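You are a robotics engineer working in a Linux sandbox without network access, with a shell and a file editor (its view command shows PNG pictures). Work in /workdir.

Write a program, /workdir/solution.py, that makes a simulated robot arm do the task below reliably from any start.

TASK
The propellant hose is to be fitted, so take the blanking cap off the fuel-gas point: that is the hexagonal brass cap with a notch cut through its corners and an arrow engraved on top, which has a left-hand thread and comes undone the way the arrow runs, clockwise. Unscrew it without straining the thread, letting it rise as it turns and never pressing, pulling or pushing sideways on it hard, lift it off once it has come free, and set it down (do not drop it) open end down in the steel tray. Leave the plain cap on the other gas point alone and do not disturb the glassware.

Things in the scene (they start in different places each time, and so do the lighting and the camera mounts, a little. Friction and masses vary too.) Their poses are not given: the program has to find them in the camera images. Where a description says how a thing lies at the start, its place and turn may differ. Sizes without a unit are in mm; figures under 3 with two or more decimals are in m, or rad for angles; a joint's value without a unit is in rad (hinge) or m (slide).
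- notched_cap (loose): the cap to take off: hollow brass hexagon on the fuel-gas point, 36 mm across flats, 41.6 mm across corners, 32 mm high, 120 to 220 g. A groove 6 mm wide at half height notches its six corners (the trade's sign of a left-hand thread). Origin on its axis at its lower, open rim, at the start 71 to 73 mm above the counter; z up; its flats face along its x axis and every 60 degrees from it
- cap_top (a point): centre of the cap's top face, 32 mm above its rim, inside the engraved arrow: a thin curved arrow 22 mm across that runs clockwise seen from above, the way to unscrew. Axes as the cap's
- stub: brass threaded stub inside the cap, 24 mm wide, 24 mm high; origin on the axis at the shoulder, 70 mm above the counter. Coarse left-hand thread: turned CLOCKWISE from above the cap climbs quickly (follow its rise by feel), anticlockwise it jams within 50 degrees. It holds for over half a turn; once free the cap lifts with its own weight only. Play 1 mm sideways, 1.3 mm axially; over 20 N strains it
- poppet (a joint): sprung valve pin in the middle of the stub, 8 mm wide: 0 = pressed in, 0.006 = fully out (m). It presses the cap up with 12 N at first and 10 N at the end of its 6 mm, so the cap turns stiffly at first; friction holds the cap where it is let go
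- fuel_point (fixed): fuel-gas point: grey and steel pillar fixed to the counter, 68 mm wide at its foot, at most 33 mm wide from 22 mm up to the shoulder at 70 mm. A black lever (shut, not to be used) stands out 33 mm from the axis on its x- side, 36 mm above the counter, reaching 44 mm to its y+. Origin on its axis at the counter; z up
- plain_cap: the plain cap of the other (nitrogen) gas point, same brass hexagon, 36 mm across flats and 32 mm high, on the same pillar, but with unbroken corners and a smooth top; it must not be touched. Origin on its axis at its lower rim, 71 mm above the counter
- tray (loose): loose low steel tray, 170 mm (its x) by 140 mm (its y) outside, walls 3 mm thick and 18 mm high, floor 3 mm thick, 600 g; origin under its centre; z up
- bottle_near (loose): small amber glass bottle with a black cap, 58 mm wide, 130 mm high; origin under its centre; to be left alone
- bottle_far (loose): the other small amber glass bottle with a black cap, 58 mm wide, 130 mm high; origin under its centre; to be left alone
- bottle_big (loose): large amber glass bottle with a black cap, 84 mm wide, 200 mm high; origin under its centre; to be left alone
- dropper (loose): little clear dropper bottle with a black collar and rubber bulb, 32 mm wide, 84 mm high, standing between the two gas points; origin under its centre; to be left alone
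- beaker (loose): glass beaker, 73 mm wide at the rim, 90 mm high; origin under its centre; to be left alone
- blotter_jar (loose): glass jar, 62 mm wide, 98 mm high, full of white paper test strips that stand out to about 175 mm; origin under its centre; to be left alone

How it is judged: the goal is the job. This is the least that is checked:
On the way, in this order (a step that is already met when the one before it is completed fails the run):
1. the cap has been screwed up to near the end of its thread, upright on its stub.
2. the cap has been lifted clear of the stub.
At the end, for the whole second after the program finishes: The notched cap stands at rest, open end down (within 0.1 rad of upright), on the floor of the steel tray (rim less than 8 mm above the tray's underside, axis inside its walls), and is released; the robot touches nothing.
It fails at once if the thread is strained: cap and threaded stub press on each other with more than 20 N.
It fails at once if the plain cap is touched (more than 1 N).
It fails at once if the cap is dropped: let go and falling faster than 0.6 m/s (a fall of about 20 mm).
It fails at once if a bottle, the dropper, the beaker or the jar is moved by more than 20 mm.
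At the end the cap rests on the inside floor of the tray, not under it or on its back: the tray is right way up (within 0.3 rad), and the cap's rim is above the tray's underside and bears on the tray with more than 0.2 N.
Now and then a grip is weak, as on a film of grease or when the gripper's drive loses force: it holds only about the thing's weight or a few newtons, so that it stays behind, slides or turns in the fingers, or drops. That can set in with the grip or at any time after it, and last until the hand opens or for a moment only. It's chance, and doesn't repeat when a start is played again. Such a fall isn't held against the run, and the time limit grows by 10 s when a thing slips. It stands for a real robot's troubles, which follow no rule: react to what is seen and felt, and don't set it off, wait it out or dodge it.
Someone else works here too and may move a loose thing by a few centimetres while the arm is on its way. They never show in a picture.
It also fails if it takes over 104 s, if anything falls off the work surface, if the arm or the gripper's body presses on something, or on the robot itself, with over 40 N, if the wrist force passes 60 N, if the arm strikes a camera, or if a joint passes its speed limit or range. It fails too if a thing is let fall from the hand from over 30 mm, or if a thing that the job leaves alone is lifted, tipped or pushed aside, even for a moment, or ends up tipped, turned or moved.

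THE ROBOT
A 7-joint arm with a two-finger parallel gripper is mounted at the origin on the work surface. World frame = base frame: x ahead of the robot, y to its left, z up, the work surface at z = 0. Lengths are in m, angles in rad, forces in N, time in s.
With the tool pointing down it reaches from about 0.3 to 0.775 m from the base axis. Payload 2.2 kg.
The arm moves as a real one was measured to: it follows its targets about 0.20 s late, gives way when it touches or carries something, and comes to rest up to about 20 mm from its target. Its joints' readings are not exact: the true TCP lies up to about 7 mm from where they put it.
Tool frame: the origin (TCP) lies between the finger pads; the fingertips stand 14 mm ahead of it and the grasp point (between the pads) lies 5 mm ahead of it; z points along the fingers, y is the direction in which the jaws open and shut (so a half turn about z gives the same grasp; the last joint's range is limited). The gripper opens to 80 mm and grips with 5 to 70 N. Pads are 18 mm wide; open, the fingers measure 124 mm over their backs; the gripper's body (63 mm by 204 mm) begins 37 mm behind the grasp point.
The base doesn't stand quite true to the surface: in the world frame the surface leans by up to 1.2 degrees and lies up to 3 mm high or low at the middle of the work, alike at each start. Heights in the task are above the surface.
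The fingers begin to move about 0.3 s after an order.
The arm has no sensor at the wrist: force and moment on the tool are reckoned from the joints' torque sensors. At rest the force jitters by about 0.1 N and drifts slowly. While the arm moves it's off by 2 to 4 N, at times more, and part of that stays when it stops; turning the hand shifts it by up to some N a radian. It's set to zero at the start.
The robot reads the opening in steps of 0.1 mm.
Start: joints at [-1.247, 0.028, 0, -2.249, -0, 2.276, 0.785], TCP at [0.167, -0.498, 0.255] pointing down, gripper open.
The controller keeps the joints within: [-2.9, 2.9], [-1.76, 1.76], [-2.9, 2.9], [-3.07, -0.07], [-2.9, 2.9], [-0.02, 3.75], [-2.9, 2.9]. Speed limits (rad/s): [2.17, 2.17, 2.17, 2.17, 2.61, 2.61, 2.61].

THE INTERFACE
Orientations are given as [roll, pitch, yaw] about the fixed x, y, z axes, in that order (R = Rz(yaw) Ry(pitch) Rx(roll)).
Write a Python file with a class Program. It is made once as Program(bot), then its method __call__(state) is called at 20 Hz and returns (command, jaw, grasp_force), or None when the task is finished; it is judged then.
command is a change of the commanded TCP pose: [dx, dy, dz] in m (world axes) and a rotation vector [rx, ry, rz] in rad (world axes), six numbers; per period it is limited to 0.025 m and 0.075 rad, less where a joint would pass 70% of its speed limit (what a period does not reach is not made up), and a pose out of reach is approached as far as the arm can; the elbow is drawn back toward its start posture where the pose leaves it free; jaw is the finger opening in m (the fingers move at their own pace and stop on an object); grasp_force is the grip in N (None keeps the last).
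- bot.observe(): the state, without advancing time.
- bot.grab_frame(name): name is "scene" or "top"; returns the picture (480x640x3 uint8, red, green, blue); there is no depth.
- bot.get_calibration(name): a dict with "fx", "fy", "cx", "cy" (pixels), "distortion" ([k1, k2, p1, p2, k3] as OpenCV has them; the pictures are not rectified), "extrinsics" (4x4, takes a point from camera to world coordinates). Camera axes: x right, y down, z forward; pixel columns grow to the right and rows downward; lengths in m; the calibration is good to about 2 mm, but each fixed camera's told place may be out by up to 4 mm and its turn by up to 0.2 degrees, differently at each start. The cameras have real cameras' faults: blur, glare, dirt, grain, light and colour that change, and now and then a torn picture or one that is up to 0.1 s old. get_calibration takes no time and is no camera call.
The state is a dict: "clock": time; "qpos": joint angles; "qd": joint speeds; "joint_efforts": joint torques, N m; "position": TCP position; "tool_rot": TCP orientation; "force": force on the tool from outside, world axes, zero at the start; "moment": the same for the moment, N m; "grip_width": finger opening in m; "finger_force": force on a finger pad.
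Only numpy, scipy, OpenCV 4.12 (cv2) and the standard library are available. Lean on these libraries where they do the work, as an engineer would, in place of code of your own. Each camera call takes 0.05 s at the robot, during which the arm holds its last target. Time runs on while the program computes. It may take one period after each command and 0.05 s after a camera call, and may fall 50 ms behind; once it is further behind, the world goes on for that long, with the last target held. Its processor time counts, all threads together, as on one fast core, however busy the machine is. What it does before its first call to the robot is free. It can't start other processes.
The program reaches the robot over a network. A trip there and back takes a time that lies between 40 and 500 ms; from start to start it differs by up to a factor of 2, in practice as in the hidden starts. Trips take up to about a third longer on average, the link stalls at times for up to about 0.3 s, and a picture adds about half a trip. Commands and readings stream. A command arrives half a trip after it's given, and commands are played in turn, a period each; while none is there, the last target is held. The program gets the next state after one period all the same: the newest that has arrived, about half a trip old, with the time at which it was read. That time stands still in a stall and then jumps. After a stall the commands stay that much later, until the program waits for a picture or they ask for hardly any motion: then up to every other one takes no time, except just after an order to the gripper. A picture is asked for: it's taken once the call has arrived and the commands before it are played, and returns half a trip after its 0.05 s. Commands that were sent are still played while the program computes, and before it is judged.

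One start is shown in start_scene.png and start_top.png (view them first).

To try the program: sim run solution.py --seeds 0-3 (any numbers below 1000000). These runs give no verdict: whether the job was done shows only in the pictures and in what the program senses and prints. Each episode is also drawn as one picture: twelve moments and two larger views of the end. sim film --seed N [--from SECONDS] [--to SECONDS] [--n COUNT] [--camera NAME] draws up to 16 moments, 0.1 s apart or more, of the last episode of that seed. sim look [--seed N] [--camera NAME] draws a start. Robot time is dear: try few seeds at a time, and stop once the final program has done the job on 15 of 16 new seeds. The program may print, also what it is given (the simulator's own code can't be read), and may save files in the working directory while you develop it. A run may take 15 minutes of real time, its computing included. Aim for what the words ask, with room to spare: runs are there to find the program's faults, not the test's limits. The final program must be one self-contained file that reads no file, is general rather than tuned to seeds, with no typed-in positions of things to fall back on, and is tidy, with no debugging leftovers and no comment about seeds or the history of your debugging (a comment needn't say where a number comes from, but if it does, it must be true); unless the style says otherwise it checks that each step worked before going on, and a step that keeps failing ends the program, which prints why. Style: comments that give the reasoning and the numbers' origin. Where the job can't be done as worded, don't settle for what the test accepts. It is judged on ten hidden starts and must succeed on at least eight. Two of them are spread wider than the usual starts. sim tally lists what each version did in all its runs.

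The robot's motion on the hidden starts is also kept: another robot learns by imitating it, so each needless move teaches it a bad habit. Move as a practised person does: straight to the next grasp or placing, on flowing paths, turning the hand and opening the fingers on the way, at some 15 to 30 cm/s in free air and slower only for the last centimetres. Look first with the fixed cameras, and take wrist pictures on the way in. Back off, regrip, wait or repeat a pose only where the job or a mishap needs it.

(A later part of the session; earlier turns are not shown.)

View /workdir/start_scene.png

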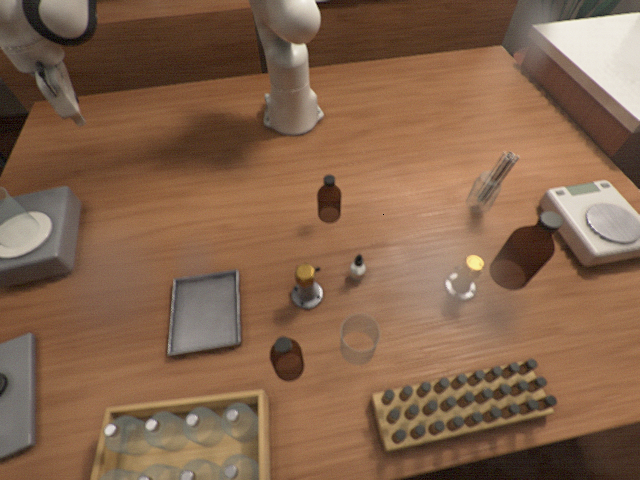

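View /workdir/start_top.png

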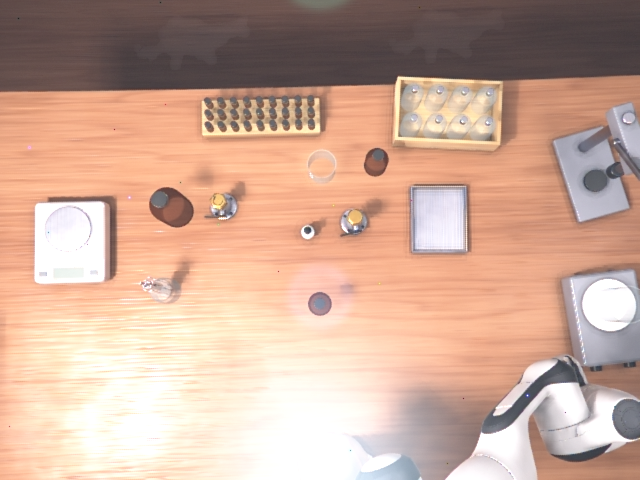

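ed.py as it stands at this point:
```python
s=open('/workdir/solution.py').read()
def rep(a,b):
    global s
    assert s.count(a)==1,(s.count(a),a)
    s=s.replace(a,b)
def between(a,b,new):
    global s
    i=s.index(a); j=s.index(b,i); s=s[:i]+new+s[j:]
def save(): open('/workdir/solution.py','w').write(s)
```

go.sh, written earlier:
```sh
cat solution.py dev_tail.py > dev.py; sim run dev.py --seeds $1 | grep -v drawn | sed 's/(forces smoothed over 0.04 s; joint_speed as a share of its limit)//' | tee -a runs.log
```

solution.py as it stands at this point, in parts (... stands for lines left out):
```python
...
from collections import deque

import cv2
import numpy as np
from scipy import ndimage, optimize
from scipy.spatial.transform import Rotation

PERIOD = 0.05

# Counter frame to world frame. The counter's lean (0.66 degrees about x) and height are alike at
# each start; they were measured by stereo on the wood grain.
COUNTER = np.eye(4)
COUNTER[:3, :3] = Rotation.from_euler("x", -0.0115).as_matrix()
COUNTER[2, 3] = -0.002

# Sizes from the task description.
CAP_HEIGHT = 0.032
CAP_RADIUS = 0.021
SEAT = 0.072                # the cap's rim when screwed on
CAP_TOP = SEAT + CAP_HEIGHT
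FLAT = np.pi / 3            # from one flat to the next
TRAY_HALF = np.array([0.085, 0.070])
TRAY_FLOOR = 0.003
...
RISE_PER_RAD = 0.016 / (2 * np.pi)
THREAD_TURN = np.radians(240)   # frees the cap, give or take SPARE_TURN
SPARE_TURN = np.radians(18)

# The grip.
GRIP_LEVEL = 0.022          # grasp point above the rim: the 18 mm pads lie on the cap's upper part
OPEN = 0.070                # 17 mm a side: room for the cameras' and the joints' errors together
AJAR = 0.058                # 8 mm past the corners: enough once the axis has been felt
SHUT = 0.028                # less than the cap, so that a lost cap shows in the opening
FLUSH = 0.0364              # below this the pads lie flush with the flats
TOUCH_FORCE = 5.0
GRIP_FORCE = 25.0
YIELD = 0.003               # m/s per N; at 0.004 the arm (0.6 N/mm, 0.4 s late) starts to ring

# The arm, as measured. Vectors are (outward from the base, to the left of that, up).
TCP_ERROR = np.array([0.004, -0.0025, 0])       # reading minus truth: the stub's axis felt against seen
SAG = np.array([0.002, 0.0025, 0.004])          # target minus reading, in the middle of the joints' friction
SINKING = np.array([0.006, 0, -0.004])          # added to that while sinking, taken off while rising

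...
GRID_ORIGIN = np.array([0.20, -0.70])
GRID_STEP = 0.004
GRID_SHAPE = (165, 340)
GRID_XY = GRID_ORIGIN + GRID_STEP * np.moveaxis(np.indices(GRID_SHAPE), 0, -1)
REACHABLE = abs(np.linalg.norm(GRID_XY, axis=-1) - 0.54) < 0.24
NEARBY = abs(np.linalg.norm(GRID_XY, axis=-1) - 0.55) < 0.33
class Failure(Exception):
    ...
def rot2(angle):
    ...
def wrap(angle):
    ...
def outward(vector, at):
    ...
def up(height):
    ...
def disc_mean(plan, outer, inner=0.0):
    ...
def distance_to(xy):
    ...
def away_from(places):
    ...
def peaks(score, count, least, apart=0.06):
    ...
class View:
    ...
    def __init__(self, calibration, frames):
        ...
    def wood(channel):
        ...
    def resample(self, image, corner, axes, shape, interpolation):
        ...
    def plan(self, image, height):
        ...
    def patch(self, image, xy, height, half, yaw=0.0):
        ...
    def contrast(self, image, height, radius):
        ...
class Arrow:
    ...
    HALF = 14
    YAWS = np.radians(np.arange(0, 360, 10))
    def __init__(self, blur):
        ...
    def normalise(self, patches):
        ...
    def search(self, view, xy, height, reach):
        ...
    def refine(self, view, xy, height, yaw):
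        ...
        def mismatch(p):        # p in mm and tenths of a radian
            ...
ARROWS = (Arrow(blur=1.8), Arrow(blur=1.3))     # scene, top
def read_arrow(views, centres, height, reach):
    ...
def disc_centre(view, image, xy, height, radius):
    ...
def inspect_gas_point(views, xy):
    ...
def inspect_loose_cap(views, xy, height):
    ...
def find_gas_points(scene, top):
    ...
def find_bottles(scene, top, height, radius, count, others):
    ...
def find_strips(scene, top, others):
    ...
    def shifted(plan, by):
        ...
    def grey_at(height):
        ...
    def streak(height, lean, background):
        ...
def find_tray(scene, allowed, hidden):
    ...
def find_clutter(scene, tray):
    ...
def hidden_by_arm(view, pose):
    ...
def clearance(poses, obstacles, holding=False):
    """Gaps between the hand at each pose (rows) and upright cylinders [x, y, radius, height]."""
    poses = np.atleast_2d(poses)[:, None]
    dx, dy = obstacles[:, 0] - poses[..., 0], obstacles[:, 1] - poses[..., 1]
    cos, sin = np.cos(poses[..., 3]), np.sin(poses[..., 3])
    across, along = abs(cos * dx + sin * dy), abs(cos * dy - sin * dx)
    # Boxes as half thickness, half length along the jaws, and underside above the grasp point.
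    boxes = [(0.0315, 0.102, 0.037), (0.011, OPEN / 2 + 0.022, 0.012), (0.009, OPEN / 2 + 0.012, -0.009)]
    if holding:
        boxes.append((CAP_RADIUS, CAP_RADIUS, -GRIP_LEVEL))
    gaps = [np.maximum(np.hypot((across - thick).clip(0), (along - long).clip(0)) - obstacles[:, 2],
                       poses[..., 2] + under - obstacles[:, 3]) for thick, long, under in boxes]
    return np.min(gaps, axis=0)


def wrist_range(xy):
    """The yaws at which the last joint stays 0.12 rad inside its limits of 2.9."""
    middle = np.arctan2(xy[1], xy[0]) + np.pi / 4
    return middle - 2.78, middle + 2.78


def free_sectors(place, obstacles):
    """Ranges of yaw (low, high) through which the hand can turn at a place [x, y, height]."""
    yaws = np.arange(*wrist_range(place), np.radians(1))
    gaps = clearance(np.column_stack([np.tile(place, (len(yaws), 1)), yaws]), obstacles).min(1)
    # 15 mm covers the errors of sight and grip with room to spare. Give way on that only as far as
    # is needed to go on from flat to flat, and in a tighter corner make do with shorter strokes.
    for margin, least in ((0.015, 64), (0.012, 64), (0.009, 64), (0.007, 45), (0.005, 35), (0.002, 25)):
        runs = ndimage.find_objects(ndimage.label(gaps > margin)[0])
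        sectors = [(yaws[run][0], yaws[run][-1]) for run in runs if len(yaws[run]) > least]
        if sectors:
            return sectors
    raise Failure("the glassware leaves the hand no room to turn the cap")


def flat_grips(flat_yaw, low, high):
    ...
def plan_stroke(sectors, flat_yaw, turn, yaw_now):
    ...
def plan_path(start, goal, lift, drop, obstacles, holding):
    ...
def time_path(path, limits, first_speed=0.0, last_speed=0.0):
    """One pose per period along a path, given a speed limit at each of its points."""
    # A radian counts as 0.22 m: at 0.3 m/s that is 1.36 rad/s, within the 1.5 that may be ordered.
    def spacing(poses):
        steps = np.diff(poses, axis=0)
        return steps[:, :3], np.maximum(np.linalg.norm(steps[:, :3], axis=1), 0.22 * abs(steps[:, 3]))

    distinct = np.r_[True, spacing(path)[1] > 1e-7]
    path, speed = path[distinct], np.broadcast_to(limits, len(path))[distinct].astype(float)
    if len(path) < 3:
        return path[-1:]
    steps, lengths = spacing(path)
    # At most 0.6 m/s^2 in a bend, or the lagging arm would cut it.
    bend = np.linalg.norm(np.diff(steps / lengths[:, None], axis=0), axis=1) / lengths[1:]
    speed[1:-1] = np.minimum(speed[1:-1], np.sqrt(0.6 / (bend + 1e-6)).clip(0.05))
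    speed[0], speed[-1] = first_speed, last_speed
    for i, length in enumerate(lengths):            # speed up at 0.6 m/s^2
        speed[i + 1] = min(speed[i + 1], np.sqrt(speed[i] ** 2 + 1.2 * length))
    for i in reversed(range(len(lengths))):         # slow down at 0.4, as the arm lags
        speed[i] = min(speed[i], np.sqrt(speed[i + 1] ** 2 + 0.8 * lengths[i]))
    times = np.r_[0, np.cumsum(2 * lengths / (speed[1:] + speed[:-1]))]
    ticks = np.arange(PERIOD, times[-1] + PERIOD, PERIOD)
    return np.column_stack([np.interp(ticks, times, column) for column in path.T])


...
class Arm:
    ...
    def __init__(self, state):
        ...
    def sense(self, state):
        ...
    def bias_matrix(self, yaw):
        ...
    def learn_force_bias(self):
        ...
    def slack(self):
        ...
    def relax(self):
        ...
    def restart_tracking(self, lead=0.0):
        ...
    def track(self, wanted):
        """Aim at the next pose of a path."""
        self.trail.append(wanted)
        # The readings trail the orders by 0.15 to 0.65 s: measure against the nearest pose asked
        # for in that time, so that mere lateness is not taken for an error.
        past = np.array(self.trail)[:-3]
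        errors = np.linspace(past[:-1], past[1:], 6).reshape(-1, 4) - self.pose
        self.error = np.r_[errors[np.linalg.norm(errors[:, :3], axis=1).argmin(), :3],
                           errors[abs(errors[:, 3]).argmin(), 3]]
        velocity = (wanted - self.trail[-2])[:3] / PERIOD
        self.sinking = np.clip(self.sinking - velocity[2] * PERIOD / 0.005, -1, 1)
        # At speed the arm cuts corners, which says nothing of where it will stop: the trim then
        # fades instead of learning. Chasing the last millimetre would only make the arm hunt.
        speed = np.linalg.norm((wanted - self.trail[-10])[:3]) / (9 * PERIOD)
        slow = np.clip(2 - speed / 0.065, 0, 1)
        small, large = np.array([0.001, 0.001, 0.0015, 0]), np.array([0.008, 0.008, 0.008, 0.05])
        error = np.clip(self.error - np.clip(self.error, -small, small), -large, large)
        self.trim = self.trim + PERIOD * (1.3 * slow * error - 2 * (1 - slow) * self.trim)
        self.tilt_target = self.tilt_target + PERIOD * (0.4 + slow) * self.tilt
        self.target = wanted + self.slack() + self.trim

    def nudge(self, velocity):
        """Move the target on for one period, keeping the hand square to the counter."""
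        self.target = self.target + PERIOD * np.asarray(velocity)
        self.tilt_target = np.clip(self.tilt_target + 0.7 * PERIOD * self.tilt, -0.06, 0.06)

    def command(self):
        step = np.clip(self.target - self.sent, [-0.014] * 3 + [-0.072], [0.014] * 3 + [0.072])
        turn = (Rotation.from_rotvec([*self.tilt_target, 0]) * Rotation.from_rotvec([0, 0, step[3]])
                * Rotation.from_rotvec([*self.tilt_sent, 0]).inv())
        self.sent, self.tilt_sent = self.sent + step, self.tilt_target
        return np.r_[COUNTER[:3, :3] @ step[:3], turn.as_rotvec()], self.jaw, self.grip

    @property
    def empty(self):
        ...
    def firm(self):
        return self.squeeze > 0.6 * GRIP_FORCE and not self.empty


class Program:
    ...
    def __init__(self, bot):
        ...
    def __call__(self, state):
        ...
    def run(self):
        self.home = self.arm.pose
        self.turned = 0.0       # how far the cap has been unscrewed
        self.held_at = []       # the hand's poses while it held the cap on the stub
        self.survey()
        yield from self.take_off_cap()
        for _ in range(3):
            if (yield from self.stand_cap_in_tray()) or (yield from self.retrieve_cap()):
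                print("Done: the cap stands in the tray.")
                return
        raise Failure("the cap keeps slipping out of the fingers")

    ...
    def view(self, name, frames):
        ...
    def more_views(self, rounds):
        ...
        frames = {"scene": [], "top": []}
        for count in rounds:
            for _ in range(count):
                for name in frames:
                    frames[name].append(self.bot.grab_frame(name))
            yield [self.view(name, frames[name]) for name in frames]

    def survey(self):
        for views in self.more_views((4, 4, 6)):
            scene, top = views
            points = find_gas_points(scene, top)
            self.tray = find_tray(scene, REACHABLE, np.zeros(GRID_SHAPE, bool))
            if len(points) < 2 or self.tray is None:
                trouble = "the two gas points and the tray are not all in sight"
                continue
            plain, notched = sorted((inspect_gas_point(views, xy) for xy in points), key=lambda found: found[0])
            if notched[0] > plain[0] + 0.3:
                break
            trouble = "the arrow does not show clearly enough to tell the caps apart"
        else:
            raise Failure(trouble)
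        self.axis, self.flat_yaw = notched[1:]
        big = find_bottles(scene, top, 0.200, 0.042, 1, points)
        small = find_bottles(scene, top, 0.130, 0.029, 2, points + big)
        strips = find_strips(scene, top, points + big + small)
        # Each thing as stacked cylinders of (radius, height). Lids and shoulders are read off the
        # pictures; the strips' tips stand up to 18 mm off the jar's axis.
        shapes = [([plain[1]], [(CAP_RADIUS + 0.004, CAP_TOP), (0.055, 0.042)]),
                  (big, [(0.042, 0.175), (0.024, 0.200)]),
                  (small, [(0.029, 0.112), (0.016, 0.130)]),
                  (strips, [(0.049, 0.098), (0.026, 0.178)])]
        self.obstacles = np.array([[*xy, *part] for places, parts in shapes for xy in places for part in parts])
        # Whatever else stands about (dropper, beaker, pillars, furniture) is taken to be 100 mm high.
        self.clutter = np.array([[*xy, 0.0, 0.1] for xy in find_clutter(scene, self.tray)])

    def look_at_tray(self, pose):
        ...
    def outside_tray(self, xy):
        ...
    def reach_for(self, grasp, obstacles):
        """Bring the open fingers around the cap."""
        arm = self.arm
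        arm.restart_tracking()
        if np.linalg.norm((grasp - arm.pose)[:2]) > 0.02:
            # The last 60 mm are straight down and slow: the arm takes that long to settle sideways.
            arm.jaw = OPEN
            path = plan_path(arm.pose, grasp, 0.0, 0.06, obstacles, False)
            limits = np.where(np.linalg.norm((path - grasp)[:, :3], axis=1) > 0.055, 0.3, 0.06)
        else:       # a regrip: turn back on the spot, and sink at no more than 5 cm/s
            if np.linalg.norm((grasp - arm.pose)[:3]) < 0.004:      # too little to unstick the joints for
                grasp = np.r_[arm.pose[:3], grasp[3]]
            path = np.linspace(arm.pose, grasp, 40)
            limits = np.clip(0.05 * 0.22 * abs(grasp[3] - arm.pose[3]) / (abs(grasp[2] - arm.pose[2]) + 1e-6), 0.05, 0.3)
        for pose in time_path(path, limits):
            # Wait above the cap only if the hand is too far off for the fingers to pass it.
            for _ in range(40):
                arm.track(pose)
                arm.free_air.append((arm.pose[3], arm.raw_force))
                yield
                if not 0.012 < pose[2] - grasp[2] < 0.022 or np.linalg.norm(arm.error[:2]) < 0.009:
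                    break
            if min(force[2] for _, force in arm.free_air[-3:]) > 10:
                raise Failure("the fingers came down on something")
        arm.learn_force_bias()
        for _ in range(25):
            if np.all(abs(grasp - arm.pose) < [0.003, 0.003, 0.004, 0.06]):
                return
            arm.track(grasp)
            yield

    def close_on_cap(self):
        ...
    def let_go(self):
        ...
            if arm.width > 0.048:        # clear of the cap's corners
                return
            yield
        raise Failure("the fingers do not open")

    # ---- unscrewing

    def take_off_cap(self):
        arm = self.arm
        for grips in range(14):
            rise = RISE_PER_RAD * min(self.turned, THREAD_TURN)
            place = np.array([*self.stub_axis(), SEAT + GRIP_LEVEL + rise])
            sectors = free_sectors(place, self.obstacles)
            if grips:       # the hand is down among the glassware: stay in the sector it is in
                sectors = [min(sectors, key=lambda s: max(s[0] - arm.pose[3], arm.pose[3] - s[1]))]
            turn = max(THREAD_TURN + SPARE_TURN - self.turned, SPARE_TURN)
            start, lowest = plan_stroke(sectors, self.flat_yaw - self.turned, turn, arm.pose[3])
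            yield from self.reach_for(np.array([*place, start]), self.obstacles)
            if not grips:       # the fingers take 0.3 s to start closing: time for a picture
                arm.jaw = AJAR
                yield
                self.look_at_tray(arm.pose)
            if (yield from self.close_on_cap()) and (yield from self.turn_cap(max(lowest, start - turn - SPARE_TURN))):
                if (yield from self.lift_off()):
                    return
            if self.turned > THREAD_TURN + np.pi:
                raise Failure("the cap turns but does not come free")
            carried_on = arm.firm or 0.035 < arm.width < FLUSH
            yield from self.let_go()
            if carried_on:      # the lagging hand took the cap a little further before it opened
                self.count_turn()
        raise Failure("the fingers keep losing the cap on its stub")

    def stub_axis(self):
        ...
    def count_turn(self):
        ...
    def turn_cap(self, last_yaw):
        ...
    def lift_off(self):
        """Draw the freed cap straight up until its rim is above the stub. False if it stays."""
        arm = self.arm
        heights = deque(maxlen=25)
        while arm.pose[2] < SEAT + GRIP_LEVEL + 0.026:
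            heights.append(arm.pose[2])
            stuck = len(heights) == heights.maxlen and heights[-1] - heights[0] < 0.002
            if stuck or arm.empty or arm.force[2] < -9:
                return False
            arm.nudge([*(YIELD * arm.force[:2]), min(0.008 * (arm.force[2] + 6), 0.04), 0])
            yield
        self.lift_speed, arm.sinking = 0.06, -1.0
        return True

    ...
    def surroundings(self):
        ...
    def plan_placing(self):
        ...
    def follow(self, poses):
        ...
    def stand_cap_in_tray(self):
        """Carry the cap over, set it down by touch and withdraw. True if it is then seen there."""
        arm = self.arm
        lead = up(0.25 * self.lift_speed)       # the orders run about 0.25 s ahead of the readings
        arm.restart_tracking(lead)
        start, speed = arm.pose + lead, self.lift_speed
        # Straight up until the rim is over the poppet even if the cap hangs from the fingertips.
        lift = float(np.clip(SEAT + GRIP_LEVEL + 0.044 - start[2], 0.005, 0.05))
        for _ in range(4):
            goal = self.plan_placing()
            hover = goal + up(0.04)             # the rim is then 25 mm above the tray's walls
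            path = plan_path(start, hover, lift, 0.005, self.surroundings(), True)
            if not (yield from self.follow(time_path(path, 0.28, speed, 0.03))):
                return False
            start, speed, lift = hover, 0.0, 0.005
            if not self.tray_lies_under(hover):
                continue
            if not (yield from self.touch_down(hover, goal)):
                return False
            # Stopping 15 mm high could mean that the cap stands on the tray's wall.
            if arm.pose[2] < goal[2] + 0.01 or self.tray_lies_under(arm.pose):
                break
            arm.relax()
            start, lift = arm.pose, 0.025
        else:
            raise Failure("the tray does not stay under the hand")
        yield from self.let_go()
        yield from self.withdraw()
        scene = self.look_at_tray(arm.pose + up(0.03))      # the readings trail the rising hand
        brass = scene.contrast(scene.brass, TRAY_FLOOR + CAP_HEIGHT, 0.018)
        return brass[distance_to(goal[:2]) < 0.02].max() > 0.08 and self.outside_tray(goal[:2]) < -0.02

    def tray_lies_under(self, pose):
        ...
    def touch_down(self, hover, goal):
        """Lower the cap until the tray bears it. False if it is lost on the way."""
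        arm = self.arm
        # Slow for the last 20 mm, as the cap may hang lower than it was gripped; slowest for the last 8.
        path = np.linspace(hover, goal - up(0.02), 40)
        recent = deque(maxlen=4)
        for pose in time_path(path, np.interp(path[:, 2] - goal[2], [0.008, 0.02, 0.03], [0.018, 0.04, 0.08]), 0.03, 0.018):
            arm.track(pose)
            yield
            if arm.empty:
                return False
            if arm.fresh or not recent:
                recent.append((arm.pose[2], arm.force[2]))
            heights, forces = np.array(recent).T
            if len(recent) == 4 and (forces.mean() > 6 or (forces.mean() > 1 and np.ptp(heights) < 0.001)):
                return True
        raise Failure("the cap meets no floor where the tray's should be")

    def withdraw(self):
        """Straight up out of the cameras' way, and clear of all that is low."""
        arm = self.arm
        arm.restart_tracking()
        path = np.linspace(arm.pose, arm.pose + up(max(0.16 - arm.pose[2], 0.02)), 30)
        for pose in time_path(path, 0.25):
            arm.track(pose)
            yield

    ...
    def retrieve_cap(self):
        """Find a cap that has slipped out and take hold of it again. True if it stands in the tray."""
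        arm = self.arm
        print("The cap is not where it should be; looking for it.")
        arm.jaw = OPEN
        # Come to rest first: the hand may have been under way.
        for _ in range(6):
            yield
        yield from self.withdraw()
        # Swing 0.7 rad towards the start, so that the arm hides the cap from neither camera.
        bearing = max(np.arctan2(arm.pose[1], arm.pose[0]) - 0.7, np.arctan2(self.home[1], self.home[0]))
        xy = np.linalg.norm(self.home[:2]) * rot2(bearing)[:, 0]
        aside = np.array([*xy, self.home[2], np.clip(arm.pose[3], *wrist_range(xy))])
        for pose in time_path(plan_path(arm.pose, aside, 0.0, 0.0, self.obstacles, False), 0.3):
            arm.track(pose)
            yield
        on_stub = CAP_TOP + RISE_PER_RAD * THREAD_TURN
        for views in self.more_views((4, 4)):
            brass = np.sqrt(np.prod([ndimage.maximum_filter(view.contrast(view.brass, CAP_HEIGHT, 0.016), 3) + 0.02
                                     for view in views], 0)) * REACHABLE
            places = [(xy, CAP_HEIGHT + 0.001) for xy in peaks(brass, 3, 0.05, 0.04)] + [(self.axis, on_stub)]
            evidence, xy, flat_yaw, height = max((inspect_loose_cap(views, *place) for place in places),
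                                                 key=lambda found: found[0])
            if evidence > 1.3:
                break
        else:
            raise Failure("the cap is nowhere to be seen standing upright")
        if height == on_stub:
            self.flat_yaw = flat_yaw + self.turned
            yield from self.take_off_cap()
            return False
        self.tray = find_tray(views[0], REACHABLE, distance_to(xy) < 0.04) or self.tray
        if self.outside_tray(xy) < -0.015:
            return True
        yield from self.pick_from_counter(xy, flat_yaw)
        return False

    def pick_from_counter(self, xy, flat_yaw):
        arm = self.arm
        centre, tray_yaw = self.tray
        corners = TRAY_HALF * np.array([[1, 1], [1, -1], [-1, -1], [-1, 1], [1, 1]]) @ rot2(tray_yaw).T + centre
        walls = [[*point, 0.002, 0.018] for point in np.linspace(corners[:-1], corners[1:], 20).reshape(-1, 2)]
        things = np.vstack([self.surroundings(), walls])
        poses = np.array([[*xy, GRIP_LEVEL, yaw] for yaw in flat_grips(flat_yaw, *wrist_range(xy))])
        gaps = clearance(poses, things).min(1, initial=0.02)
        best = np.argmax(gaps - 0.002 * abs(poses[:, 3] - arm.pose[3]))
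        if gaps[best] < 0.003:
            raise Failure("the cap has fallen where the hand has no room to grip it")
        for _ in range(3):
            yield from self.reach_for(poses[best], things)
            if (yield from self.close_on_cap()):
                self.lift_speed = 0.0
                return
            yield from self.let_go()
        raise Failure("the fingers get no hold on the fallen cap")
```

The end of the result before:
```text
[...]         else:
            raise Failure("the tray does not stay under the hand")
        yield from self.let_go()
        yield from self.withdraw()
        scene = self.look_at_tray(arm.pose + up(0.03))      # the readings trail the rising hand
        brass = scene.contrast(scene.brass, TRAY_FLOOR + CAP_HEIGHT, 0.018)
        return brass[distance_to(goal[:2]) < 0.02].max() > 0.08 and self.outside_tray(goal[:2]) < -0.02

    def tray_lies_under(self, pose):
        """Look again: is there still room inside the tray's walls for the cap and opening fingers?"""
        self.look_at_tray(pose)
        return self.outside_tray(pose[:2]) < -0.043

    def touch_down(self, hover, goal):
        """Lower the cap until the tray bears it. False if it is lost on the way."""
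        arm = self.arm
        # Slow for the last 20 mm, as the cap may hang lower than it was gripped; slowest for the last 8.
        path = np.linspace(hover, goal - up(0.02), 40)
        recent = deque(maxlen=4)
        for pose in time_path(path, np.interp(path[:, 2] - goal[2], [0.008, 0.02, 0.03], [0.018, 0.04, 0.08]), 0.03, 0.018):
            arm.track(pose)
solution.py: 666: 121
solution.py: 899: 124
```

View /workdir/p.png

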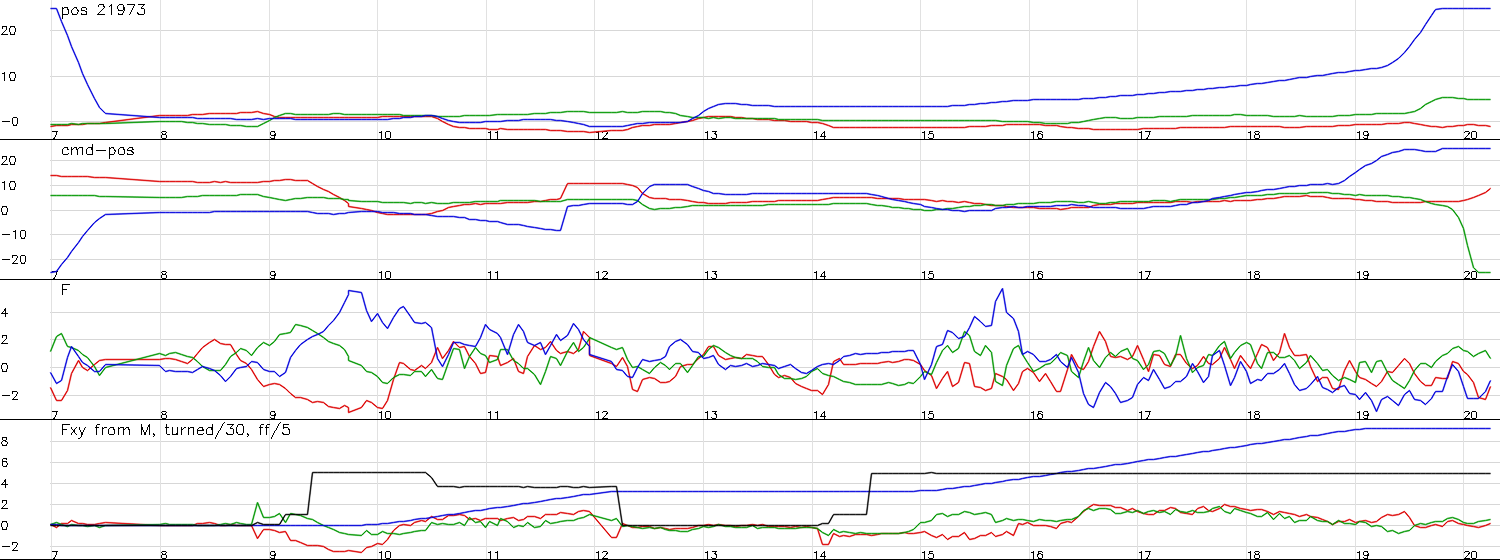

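```bash
cd /workdir; python3 - <<'E'
from ed import *
rep('''def free_sectors(place, obstacles):
    """Ranges of yaw (low, high) through which the hand can turn at a place [x, y, height]."""
''','''def free_sectors(place, obstacles, yaw_now=None):
    """Ranges of yaw (low, high) through which the hand can turn at a place [x, y, height].

    A hand that is already down among the glassware (at yaw_now) must stay in the sector it is in.
    """
''')
rep('''        if sectors:
            return sectors
''','''        if yaw_now is not None:
            sectors = [(low, high) for low, high in sectors if low - 0.25 < yaw_now < high + 0.25]
        if sectors:
            return sectors
''')
rep("    for margin, least in (","    # The pairs are (margin, least width in degrees).\n    for margin, least in (")
between("            sectors = free_sectors(place, self.obstacles)","            turn = max(","            sectors = free_sectors(place, self.obstacles, arm.pose[3] if grips else None)\n")
rep('''            if (yield from self.close_on_cap()) and (yield from self.turn_cap(max(lowest, start - turn - SPARE_TURN))):
                if (yield from self.lift_off()):
                    return
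''','''            gripped = yield from self.close_on_cap()
            last_yaw = max(lowest, start - turn - SPARE_TURN)       # a little extra, where there is room
            if gripped and (yield from self.turn_cap(last_yaw)) and (yield from self.lift_off()):
                return
''')
rep("carried_on = arm.firm or 0.035 < arm.width < FLUSH","carried_on = gripped and not arm.empty and (arm.firm or arm.width < FLUSH)")
rep("        for grips in range(14):\n","        for grips in range(14):     # the narrowest sector takes 11 strokes; the rest are for slips\n")
rep('''    def take_off_cap(self):
''','''    def take_off_cap(self):
        """Grip, turn and regrip as often as it takes, ending with the cap lifted off its thread."""
''')
rep("        return self.squeeze > 0.6 * GRIP_FORCE and not self.empty","        # A sound grip reads within 1 N of its order; one of 18 N was seen to slide.\n        return self.squeeze > 0.8 * GRIP_FORCE and not self.empty")
rep('''            if stuck or arm.empty or arm.force[2] < -9:
                return False
''','''            # A weak grip can be renewed as long as the cap has hardly left its thread.
            weak = not arm.firm and arm.pose[2] < SEAT + GRIP_LEVEL + 0.016
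            if stuck or weak or arm.empty or arm.force[2] < -9:
                return False
            # Rise at up to 4 cm/s, coming to a stop at a pull of 6 N.
''')
rep('''            limits = np.clip(0.05 * 0.22 * abs(grasp[3] - arm.pose[3]) / (abs(grasp[2] - arm.pose[2]) + 1e-6), 0.05, 0.3)
''','''            _, _, sink, turn = abs(grasp - arm.pose)
            limits = np.clip(0.05 * TURN_LENGTH * turn / (sink + 1e-6), 0.05, FAST)
''')
rep("    # A radian counts as 0.22 m: at 0.3 m/s that is 1.36 rad/s, within the 1.5 that may be ordered.\n","")
rep("0.22 * abs(steps[:, 3])","TURN_LENGTH * abs(steps[:, 3])")
rep("PERIOD = 0.05\n","PERIOD = 0.05\nFAST = 0.3                  # m/s in free air\nTURN_LENGTH = 0.22          # m of path that a radian counts as: 1.36 rad/s, of 1.5 that may be ordered\n")
rep("> 0.055, 0.3, 0.06)","> 0.055, FAST, 0.06)"); rep("time_path(path, 0.28, speed","time_path(path, FAST, speed"); rep("self.obstacles, False), 0.3)","self.obstacles, False), FAST)"); rep("time_path(path, 0.25)","time_path(path, FAST)")
rep('''        recent = deque(maxlen=4)
        for pose in time_path(path, np.interp(path[:, 2] - goal[2], [0.008, 0.02, 0.03], [0.018, 0.04, 0.08]), 0.03, 0.018):
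''','''        limits = np.interp(path[:, 2] - goal[2], [0.008, 0.02, 0.03], [0.018, 0.04, 0.08])
        recent = deque(maxlen=4)
        for pose in time_path(path, limits, 0.03, 0.018):
''')
rep("            if len(recent) == 4 and (","            # Down once the weight is off the hand and it has stopped, or the force leaves no doubt.\n            if len(recent) == 4 and (")
rep("            if notched[0] > plain[0] + 0.3:","            if notched[0] > plain[0] + 0.4:     # an arrow scores about 1.4 to 3.4, a plain top up to 0.5")
rep('''        velocity = (wanted - self.trail[-2])[:3] / PERIOD
        self.sinking = np.clip(self.sinking - velocity[2] * PERIOD / 0.005, -1, 1)
''','''        # The allowance for friction changes sides over 10 mm of vertical travel.
        self.sinking = np.clip(self.sinking - (wanted[2] - self.trail[-2][2]) / 0.005, -1, 1)
''')
rep('''    def command(self):
''','''    def command(self):
        """The order for this period. Steps stay inside the robot's limits, so that none is lost."""
''')
rep("TOUCH_FORCE = 5.0\nGRIP_FORCE = 25.0\n","TOUCH_FORCE = 5.0           # the least there is, for closing on the fixed cap\nGRIP_FORCE = 25.0           # over ten times the cap's weight\n")
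rep('''        return brass[distance_to(goal[:2])''','''        # The cap scores 0.13 or more here, the empty tray 0.04 or less.
        return brass[distance_to(goal[:2])''')
rep("    # Boxes as half thickness, half length along the jaws, and underside above the grasp point.\n","    # The body, the fingers and their tips as boxes: half thickness, half length along the jaws,\n    # and height of the underside above the grasp point.\n")
rep('''    def survey(self):
''','''    def survey(self):
        """Find everything before moving, taking more pictures only if the first leave doubt."""
''')
rep('''    def pick_from_counter(self, xy, flat_yaw):
''','''    def pick_from_counter(self, xy, flat_yaw):
        """Grip a cap that stands on the counter, by the pair of flats that leaves the most room."""
''')
rep("        self.held_at = []       # the hand's poses while it held the cap on the stub\n","        self.held_at = []       # the hand's poses while it held the cap on the stub\n        self.lift_speed = 0.0   # how fast the hand is rising when a carry begins\n")
rep("            if evidence > 1.3:\n","            if evidence > 1.3:      # the arrow shows only if the cap is upright\n")
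save()
E
awk 'length>120{print FNR": "length}' solution.py; sed -n '/^class Program/,/self.axis, self.flat_yaw = /p;/def touch_down/,$p' solution.py; bash go.sh 50-53; python3 audit.py 4
```

```text
class Program:
    """The job is a generator that yields once per period, after setting the arm's targets."""

    def __init__(self, bot):
        self.bot = bot
        self.arm = None
        self.job = self.run()

    def __call__(self, state):
        if self.arm is None:
            self.arm = Arm(state)
        self.arm.sense(state)
        try:
            next(self.job)
        except StopIteration:
            return None
        except Failure as failure:
            print("Stopped:", failure)
            return None
        return self.arm.command()

    def run(self):
        self.home = self.arm.pose
        self.turned = 0.0       # how far the cap has been unscrewed
        self.held_at = []       # the hand's poses while it held the cap on the stub
        self.lift_speed = 0.0   # how fast the hand is rising when a carry begins
        self.survey()
        yield from self.take_off_cap()
        for _ in range(3):
            if (yield from self.stand_cap_in_tray()) or (yield from self.retrieve_cap()):
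                print("Done: the cap stands in the tray.")
                return
        raise Failure("the cap keeps slipping out of the fingers")

    # ---- looking

    def view(self, name, frames):
        return View(self.bot.get_calibration(name), frames)

    def more_views(self, rounds):
        """Both cameras' views, each time with more pictures averaged against the grain."""
        frames = {"scene": [], "top": []}
        for count in rounds:
            for _ in range(count):
                for name in frames:
                    frames[name].append(self.bot.grab_frame(name))
            yield [self.view(name, frames[name]) for name in frames]

    def survey(self):
        """Find everything before moving, taking more pictures only if the first leave doubt."""
        for views in self.more_views((4, 4, 6)):
            scene, top = views
            points = find_gas_points(scene, top)
            self.tray = find_tray(scene, REACHABLE, np.zeros(GRID_SHAPE, bool))
            if len(points) < 2 or self.tray is None:
                trouble = "the two gas points and the tray are not all in sight"
                continue
            plain, notched = sorted((inspect_gas_point(views, xy) for xy in points), key=lambda found: found[0])
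            if notched[0] > plain[0] + 0.4:     # an arrow scores about 1.4 to 3.4, a plain top up to 0.5
                break
            trouble = "the arrow does not show clearly enough to tell the caps apart"
        else:
            raise Failure(trouble)
        self.axis, self.flat_yaw = notched[1:]
    def touch_down(self, hover, goal):
        """Lower the cap until the tray bears it. False if it is lost on the way."""
        arm = self.arm
        # Slow for the last 20 mm, as the cap may hang lower than it was gripped; slowest for the last 8.
        path = np.linspace(hover, goal - up(0.02), 40)
        limits = np.interp(path[:, 2] - goal[2], [0.008, 0.02, 0.03], [0.018, 0.04, 0.08])
        recent = deque(maxlen=4)
        for pose in time_path(path, limits, 0.03, 0.018):
            arm.track(pose)
            yield
            if arm.empty:
                return False
            if arm.fresh or not recent:
                recent.append((arm.pose[2], arm.force[2]))
            heights, forces = np.array(recent).T
            # Down once the weight is off the hand and it has stopped, or the force leaves no doubt.
            if len(recent) == 4 and (forces.mean() > 6 or (forces.mean() > 1 and np.ptp(heights) < 0.001)):
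                return True
        raise Failure("the cap meets no floor where the tray's should be")

    def withdraw(self):
        """Straight up out of the cameras' way, and clear of all that is low."""
        arm = self.arm
        arm.restart_tracking()
        path = np.linspace(arm.pose, arm.pose + up(max(0.16 - arm.pose[2], 0.02)), 30)
        for pose in time_path(path, FAST):
            arm.track(pose)
            yield

    # ---- after a slip

    def retrieve_cap(self):
        """Find a cap that has slipped out and take hold of it again. True if it stands in the tray."""
        arm = self.arm
        print("The cap is not where it should be; looking for it.")
        arm.jaw = OPEN
        # Come to rest first: the hand may have been under way.
        for _ in range(6):
            yield
        yield from self.withdraw()
        # Swing 0.7 rad towards the start, so that the arm hides the cap from neither camera.
        bearing = max(np.arctan2(arm.pose[1], arm.pose[0]) - 0.7, np.arctan2(self.home[1], self.home[0]))
        xy = np.linalg.norm(self.home[:2]) * rot2(bearing)[:, 0]
        aside = np.array([*xy, self.home[2], np.clip(arm.pose[3], *wrist_range(xy))])
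        for pose in time_path(plan_path(arm.pose, aside, 0.0, 0.0, self.obstacles, False), FAST):
            arm.track(pose)
            yield
        on_stub = CAP_TOP + RISE_PER_RAD * THREAD_TURN
        for views in self.more_views((4, 4)):
            brass = np.sqrt(np.prod([ndimage.maximum_filter(view.contrast(view.brass, CAP_HEIGHT, 0.016), 3) + 0.02
                                     for view in views], 0)) * REACHABLE
            places = [(xy, CAP_HEIGHT + 0.001) for xy in peaks(brass, 3, 0.05, 0.04)] + [(self.axis, on_stub)]
            evidence, xy, flat_yaw, height = max((inspect_loose_cap(views, *place) for place in places),
                                                 key=lambda found: found[0])
            if evidence > 1.3:      # the arrow shows only if the cap is upright
                break
        else:
            raise Failure("the cap is nowhere to be seen standing upright")
        if height == on_stub:
            self.flat_yaw = flat_yaw + self.turned
            yield from self.take_off_cap()
            return False
        self.tray = find_tray(views[0], REACHABLE, distance_to(xy) < 0.04) or self.tray
        if self.outside_tray(xy) < -0.015:
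            return True
        yield from self.pick_from_counter(xy, flat_yaw)
        return False

    def pick_from_counter(self, xy, flat_yaw):
        """Grip a cap that stands on the counter, by the pair of flats that leaves the most room."""
        arm = self.arm
        centre, tray_yaw = self.tray
        corners = TRAY_HALF * np.array([[1, 1], [1, -1], [-1, -1], [-1, 1], [1, 1]]) @ rot2(tray_yaw).T + centre
        walls = [[*point, 0.002, 0.018] for point in np.linspace(corners[:-1], corners[1:], 20).reshape(-1, 2)]
        things = np.vstack([self.surroundings(), walls])
        poses = np.array([[*xy, GRIP_LEVEL, yaw] for yaw in flat_grips(flat_yaw, *wrist_range(xy))])
        gaps = clearance(poses, things).min(1, initial=0.02)
        best = np.argmax(gaps - 0.002 * abs(poses[:, 3] - arm.pose[3]))
        if gaps[best] < 0.003:
            raise Failure("the cap has fallen where the hand has no room to grip it")
        for _ in range(3):
            yield from self.reach_for(poses[best], things)
            if (yield from self.close_on_cap()):
                self.lift_speed = 0.0
                return
            yield from self.let_go()
        raise Failure("the fingers get no hold on the fallen cap")
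seed 50: ran (24.1 s, 0.8 s of it while the program computed)
  peaks : {'wrist_N': 6.66, 'joint_speed': 0.33}
  printed:
    Done: the cap stands in the tray.
    reach_for@0.0 take_off_cap@6.8 tray(True,1) close_on_cap@6.8(z94.9) turn_cap@8.6(0,w36.4) lift_off@15.0(266,w36.6) follow@15.9 tray(True,3) touch_down@18.8 let_go@20.7(266,w36.6)(z25.2) withdraw@21.3 tray(True,3) end@22.4
    axis [0.641 0.199] off [2.7 1.7] bias [-2.9  0.6 -0.5]
    /workdir/data/r_1799219619_24860.pkl
seed 51: ran (25.93 s, 0.61 s of it while the program computed)
  peaks : {'wrist_N': 8.1, 'joint_speed': 0.41}
  printed:
    The grip is slipping; taking a new one.
    Done: the cap stands in the tray.
    reach_for@0.0 take_off_cap@7.2 tray(True,1) close_on_cap@7.3(z96.6) turn_cap@9.2(-0,w36.3) let_go@10.1(12,w35.9)(z94.8) reach_for@10.7 close_on_cap@10.8(z95.4) turn_cap@12.2(33,w36.0) lift_off@18.2(273,w36.0) follow@19.0 tray(True,8) touch_down@20.9 let_go@22.6(273,w36.0)(z28.1) withdraw@23.2 tray(True,7) end@24.3
    axis [ 0.462 -0.087] off [ 1.6 -0.8] bias [-0.  -0.7  1.6]
    /workdir/data/r_1799219646_24861.pkl
seed 52: ran (23.99 s, 0.69 s of it while the program computed)
  peaks : {'wrist_N': 5.71, 'joint_speed': 0.37}
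  printed:
    Done: the cap stands in the tray.
    reach_for@0.0 take_off_cap@7.4 tray(True,0) close_on_cap@7.4(z95.5) turn_cap@9.4(-1,w35.9) lift_off@16.0(271,w35.9) follow@16.8 tray(True,7) touch_down@18.6 let_go@20.5(271,w35.9)(z25.8) withdraw@21.2 tray(True,6) end@22.3
    axis [ 0.546 -0.058] off [-0.3  0.2] bias [-0.7  0.2 -0.8]
    /workdir/data/r_1799219616_24863.pkl
seed 53: ran (23.97 s, 0.77 s of it while the program computed)
  peaks : {'wrist_N': 8.18, 'joint_speed': 0.37}
  printed:
    Done: the cap stands in the tray.
    reach_for@0.0 take_off_cap@7.5 tray(True,0) close_on_cap@7.5(z95.6) turn_cap@9.5(-1,w35.9) lift_off@16.0(270,w35.9) follow@16.8 tray(True,0) touch_down@18.7 let_go@20.5(270,w35.9)(z28.2) withdraw@21.2 tray(True,0) end@22.2
    axis [0.55  0.024] off [-0.4 -0.9] bias [-1.3  2.   1.4]
    /workdir/data/r_1799219609_24862.pkl
4 run
1799219609_24862 thread side 3.8 Fz -4.0..6.0 load 11.1 raw 6.9| tray F 10.2 z 28.4 at [ 0.56 -0.29]| gap 46 | q7 -2.23 2.46 q3 0.30 | vmin 0.051 err@top [-0.  1.]
1799219616_24863 thread side 3.4 Fz -3.4..6.9 load 13.3 raw 7.7| tray F 5.7 z 25.7 at [ 0.46 -0.33]| gap 72 | q7 -2.08 2.62 q3 0.31 | vmin 0.049 err@top [0. 1.]
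1799219619_24860 thread side 4.4 Fz -4.2..5.1 load 13.4 raw 6.3| tray F 6.6 z 25.3 at [ 0.39 -0.37]| gap 33 | q7 -1.85 2.68 q3 0.38 | vmin 0.050 err@top [ 0. -2.]
1799219646_24861 thread side 5.1 Fz -3.7..8.1 load 13.7 raw 8.9| tray F 9.5 z 28.4 at [ 0.5  -0.45]| gap 45 | q7 -2.46 2.32 q3 0.26 | vmin 0.048 err@top [0. 1.]
```

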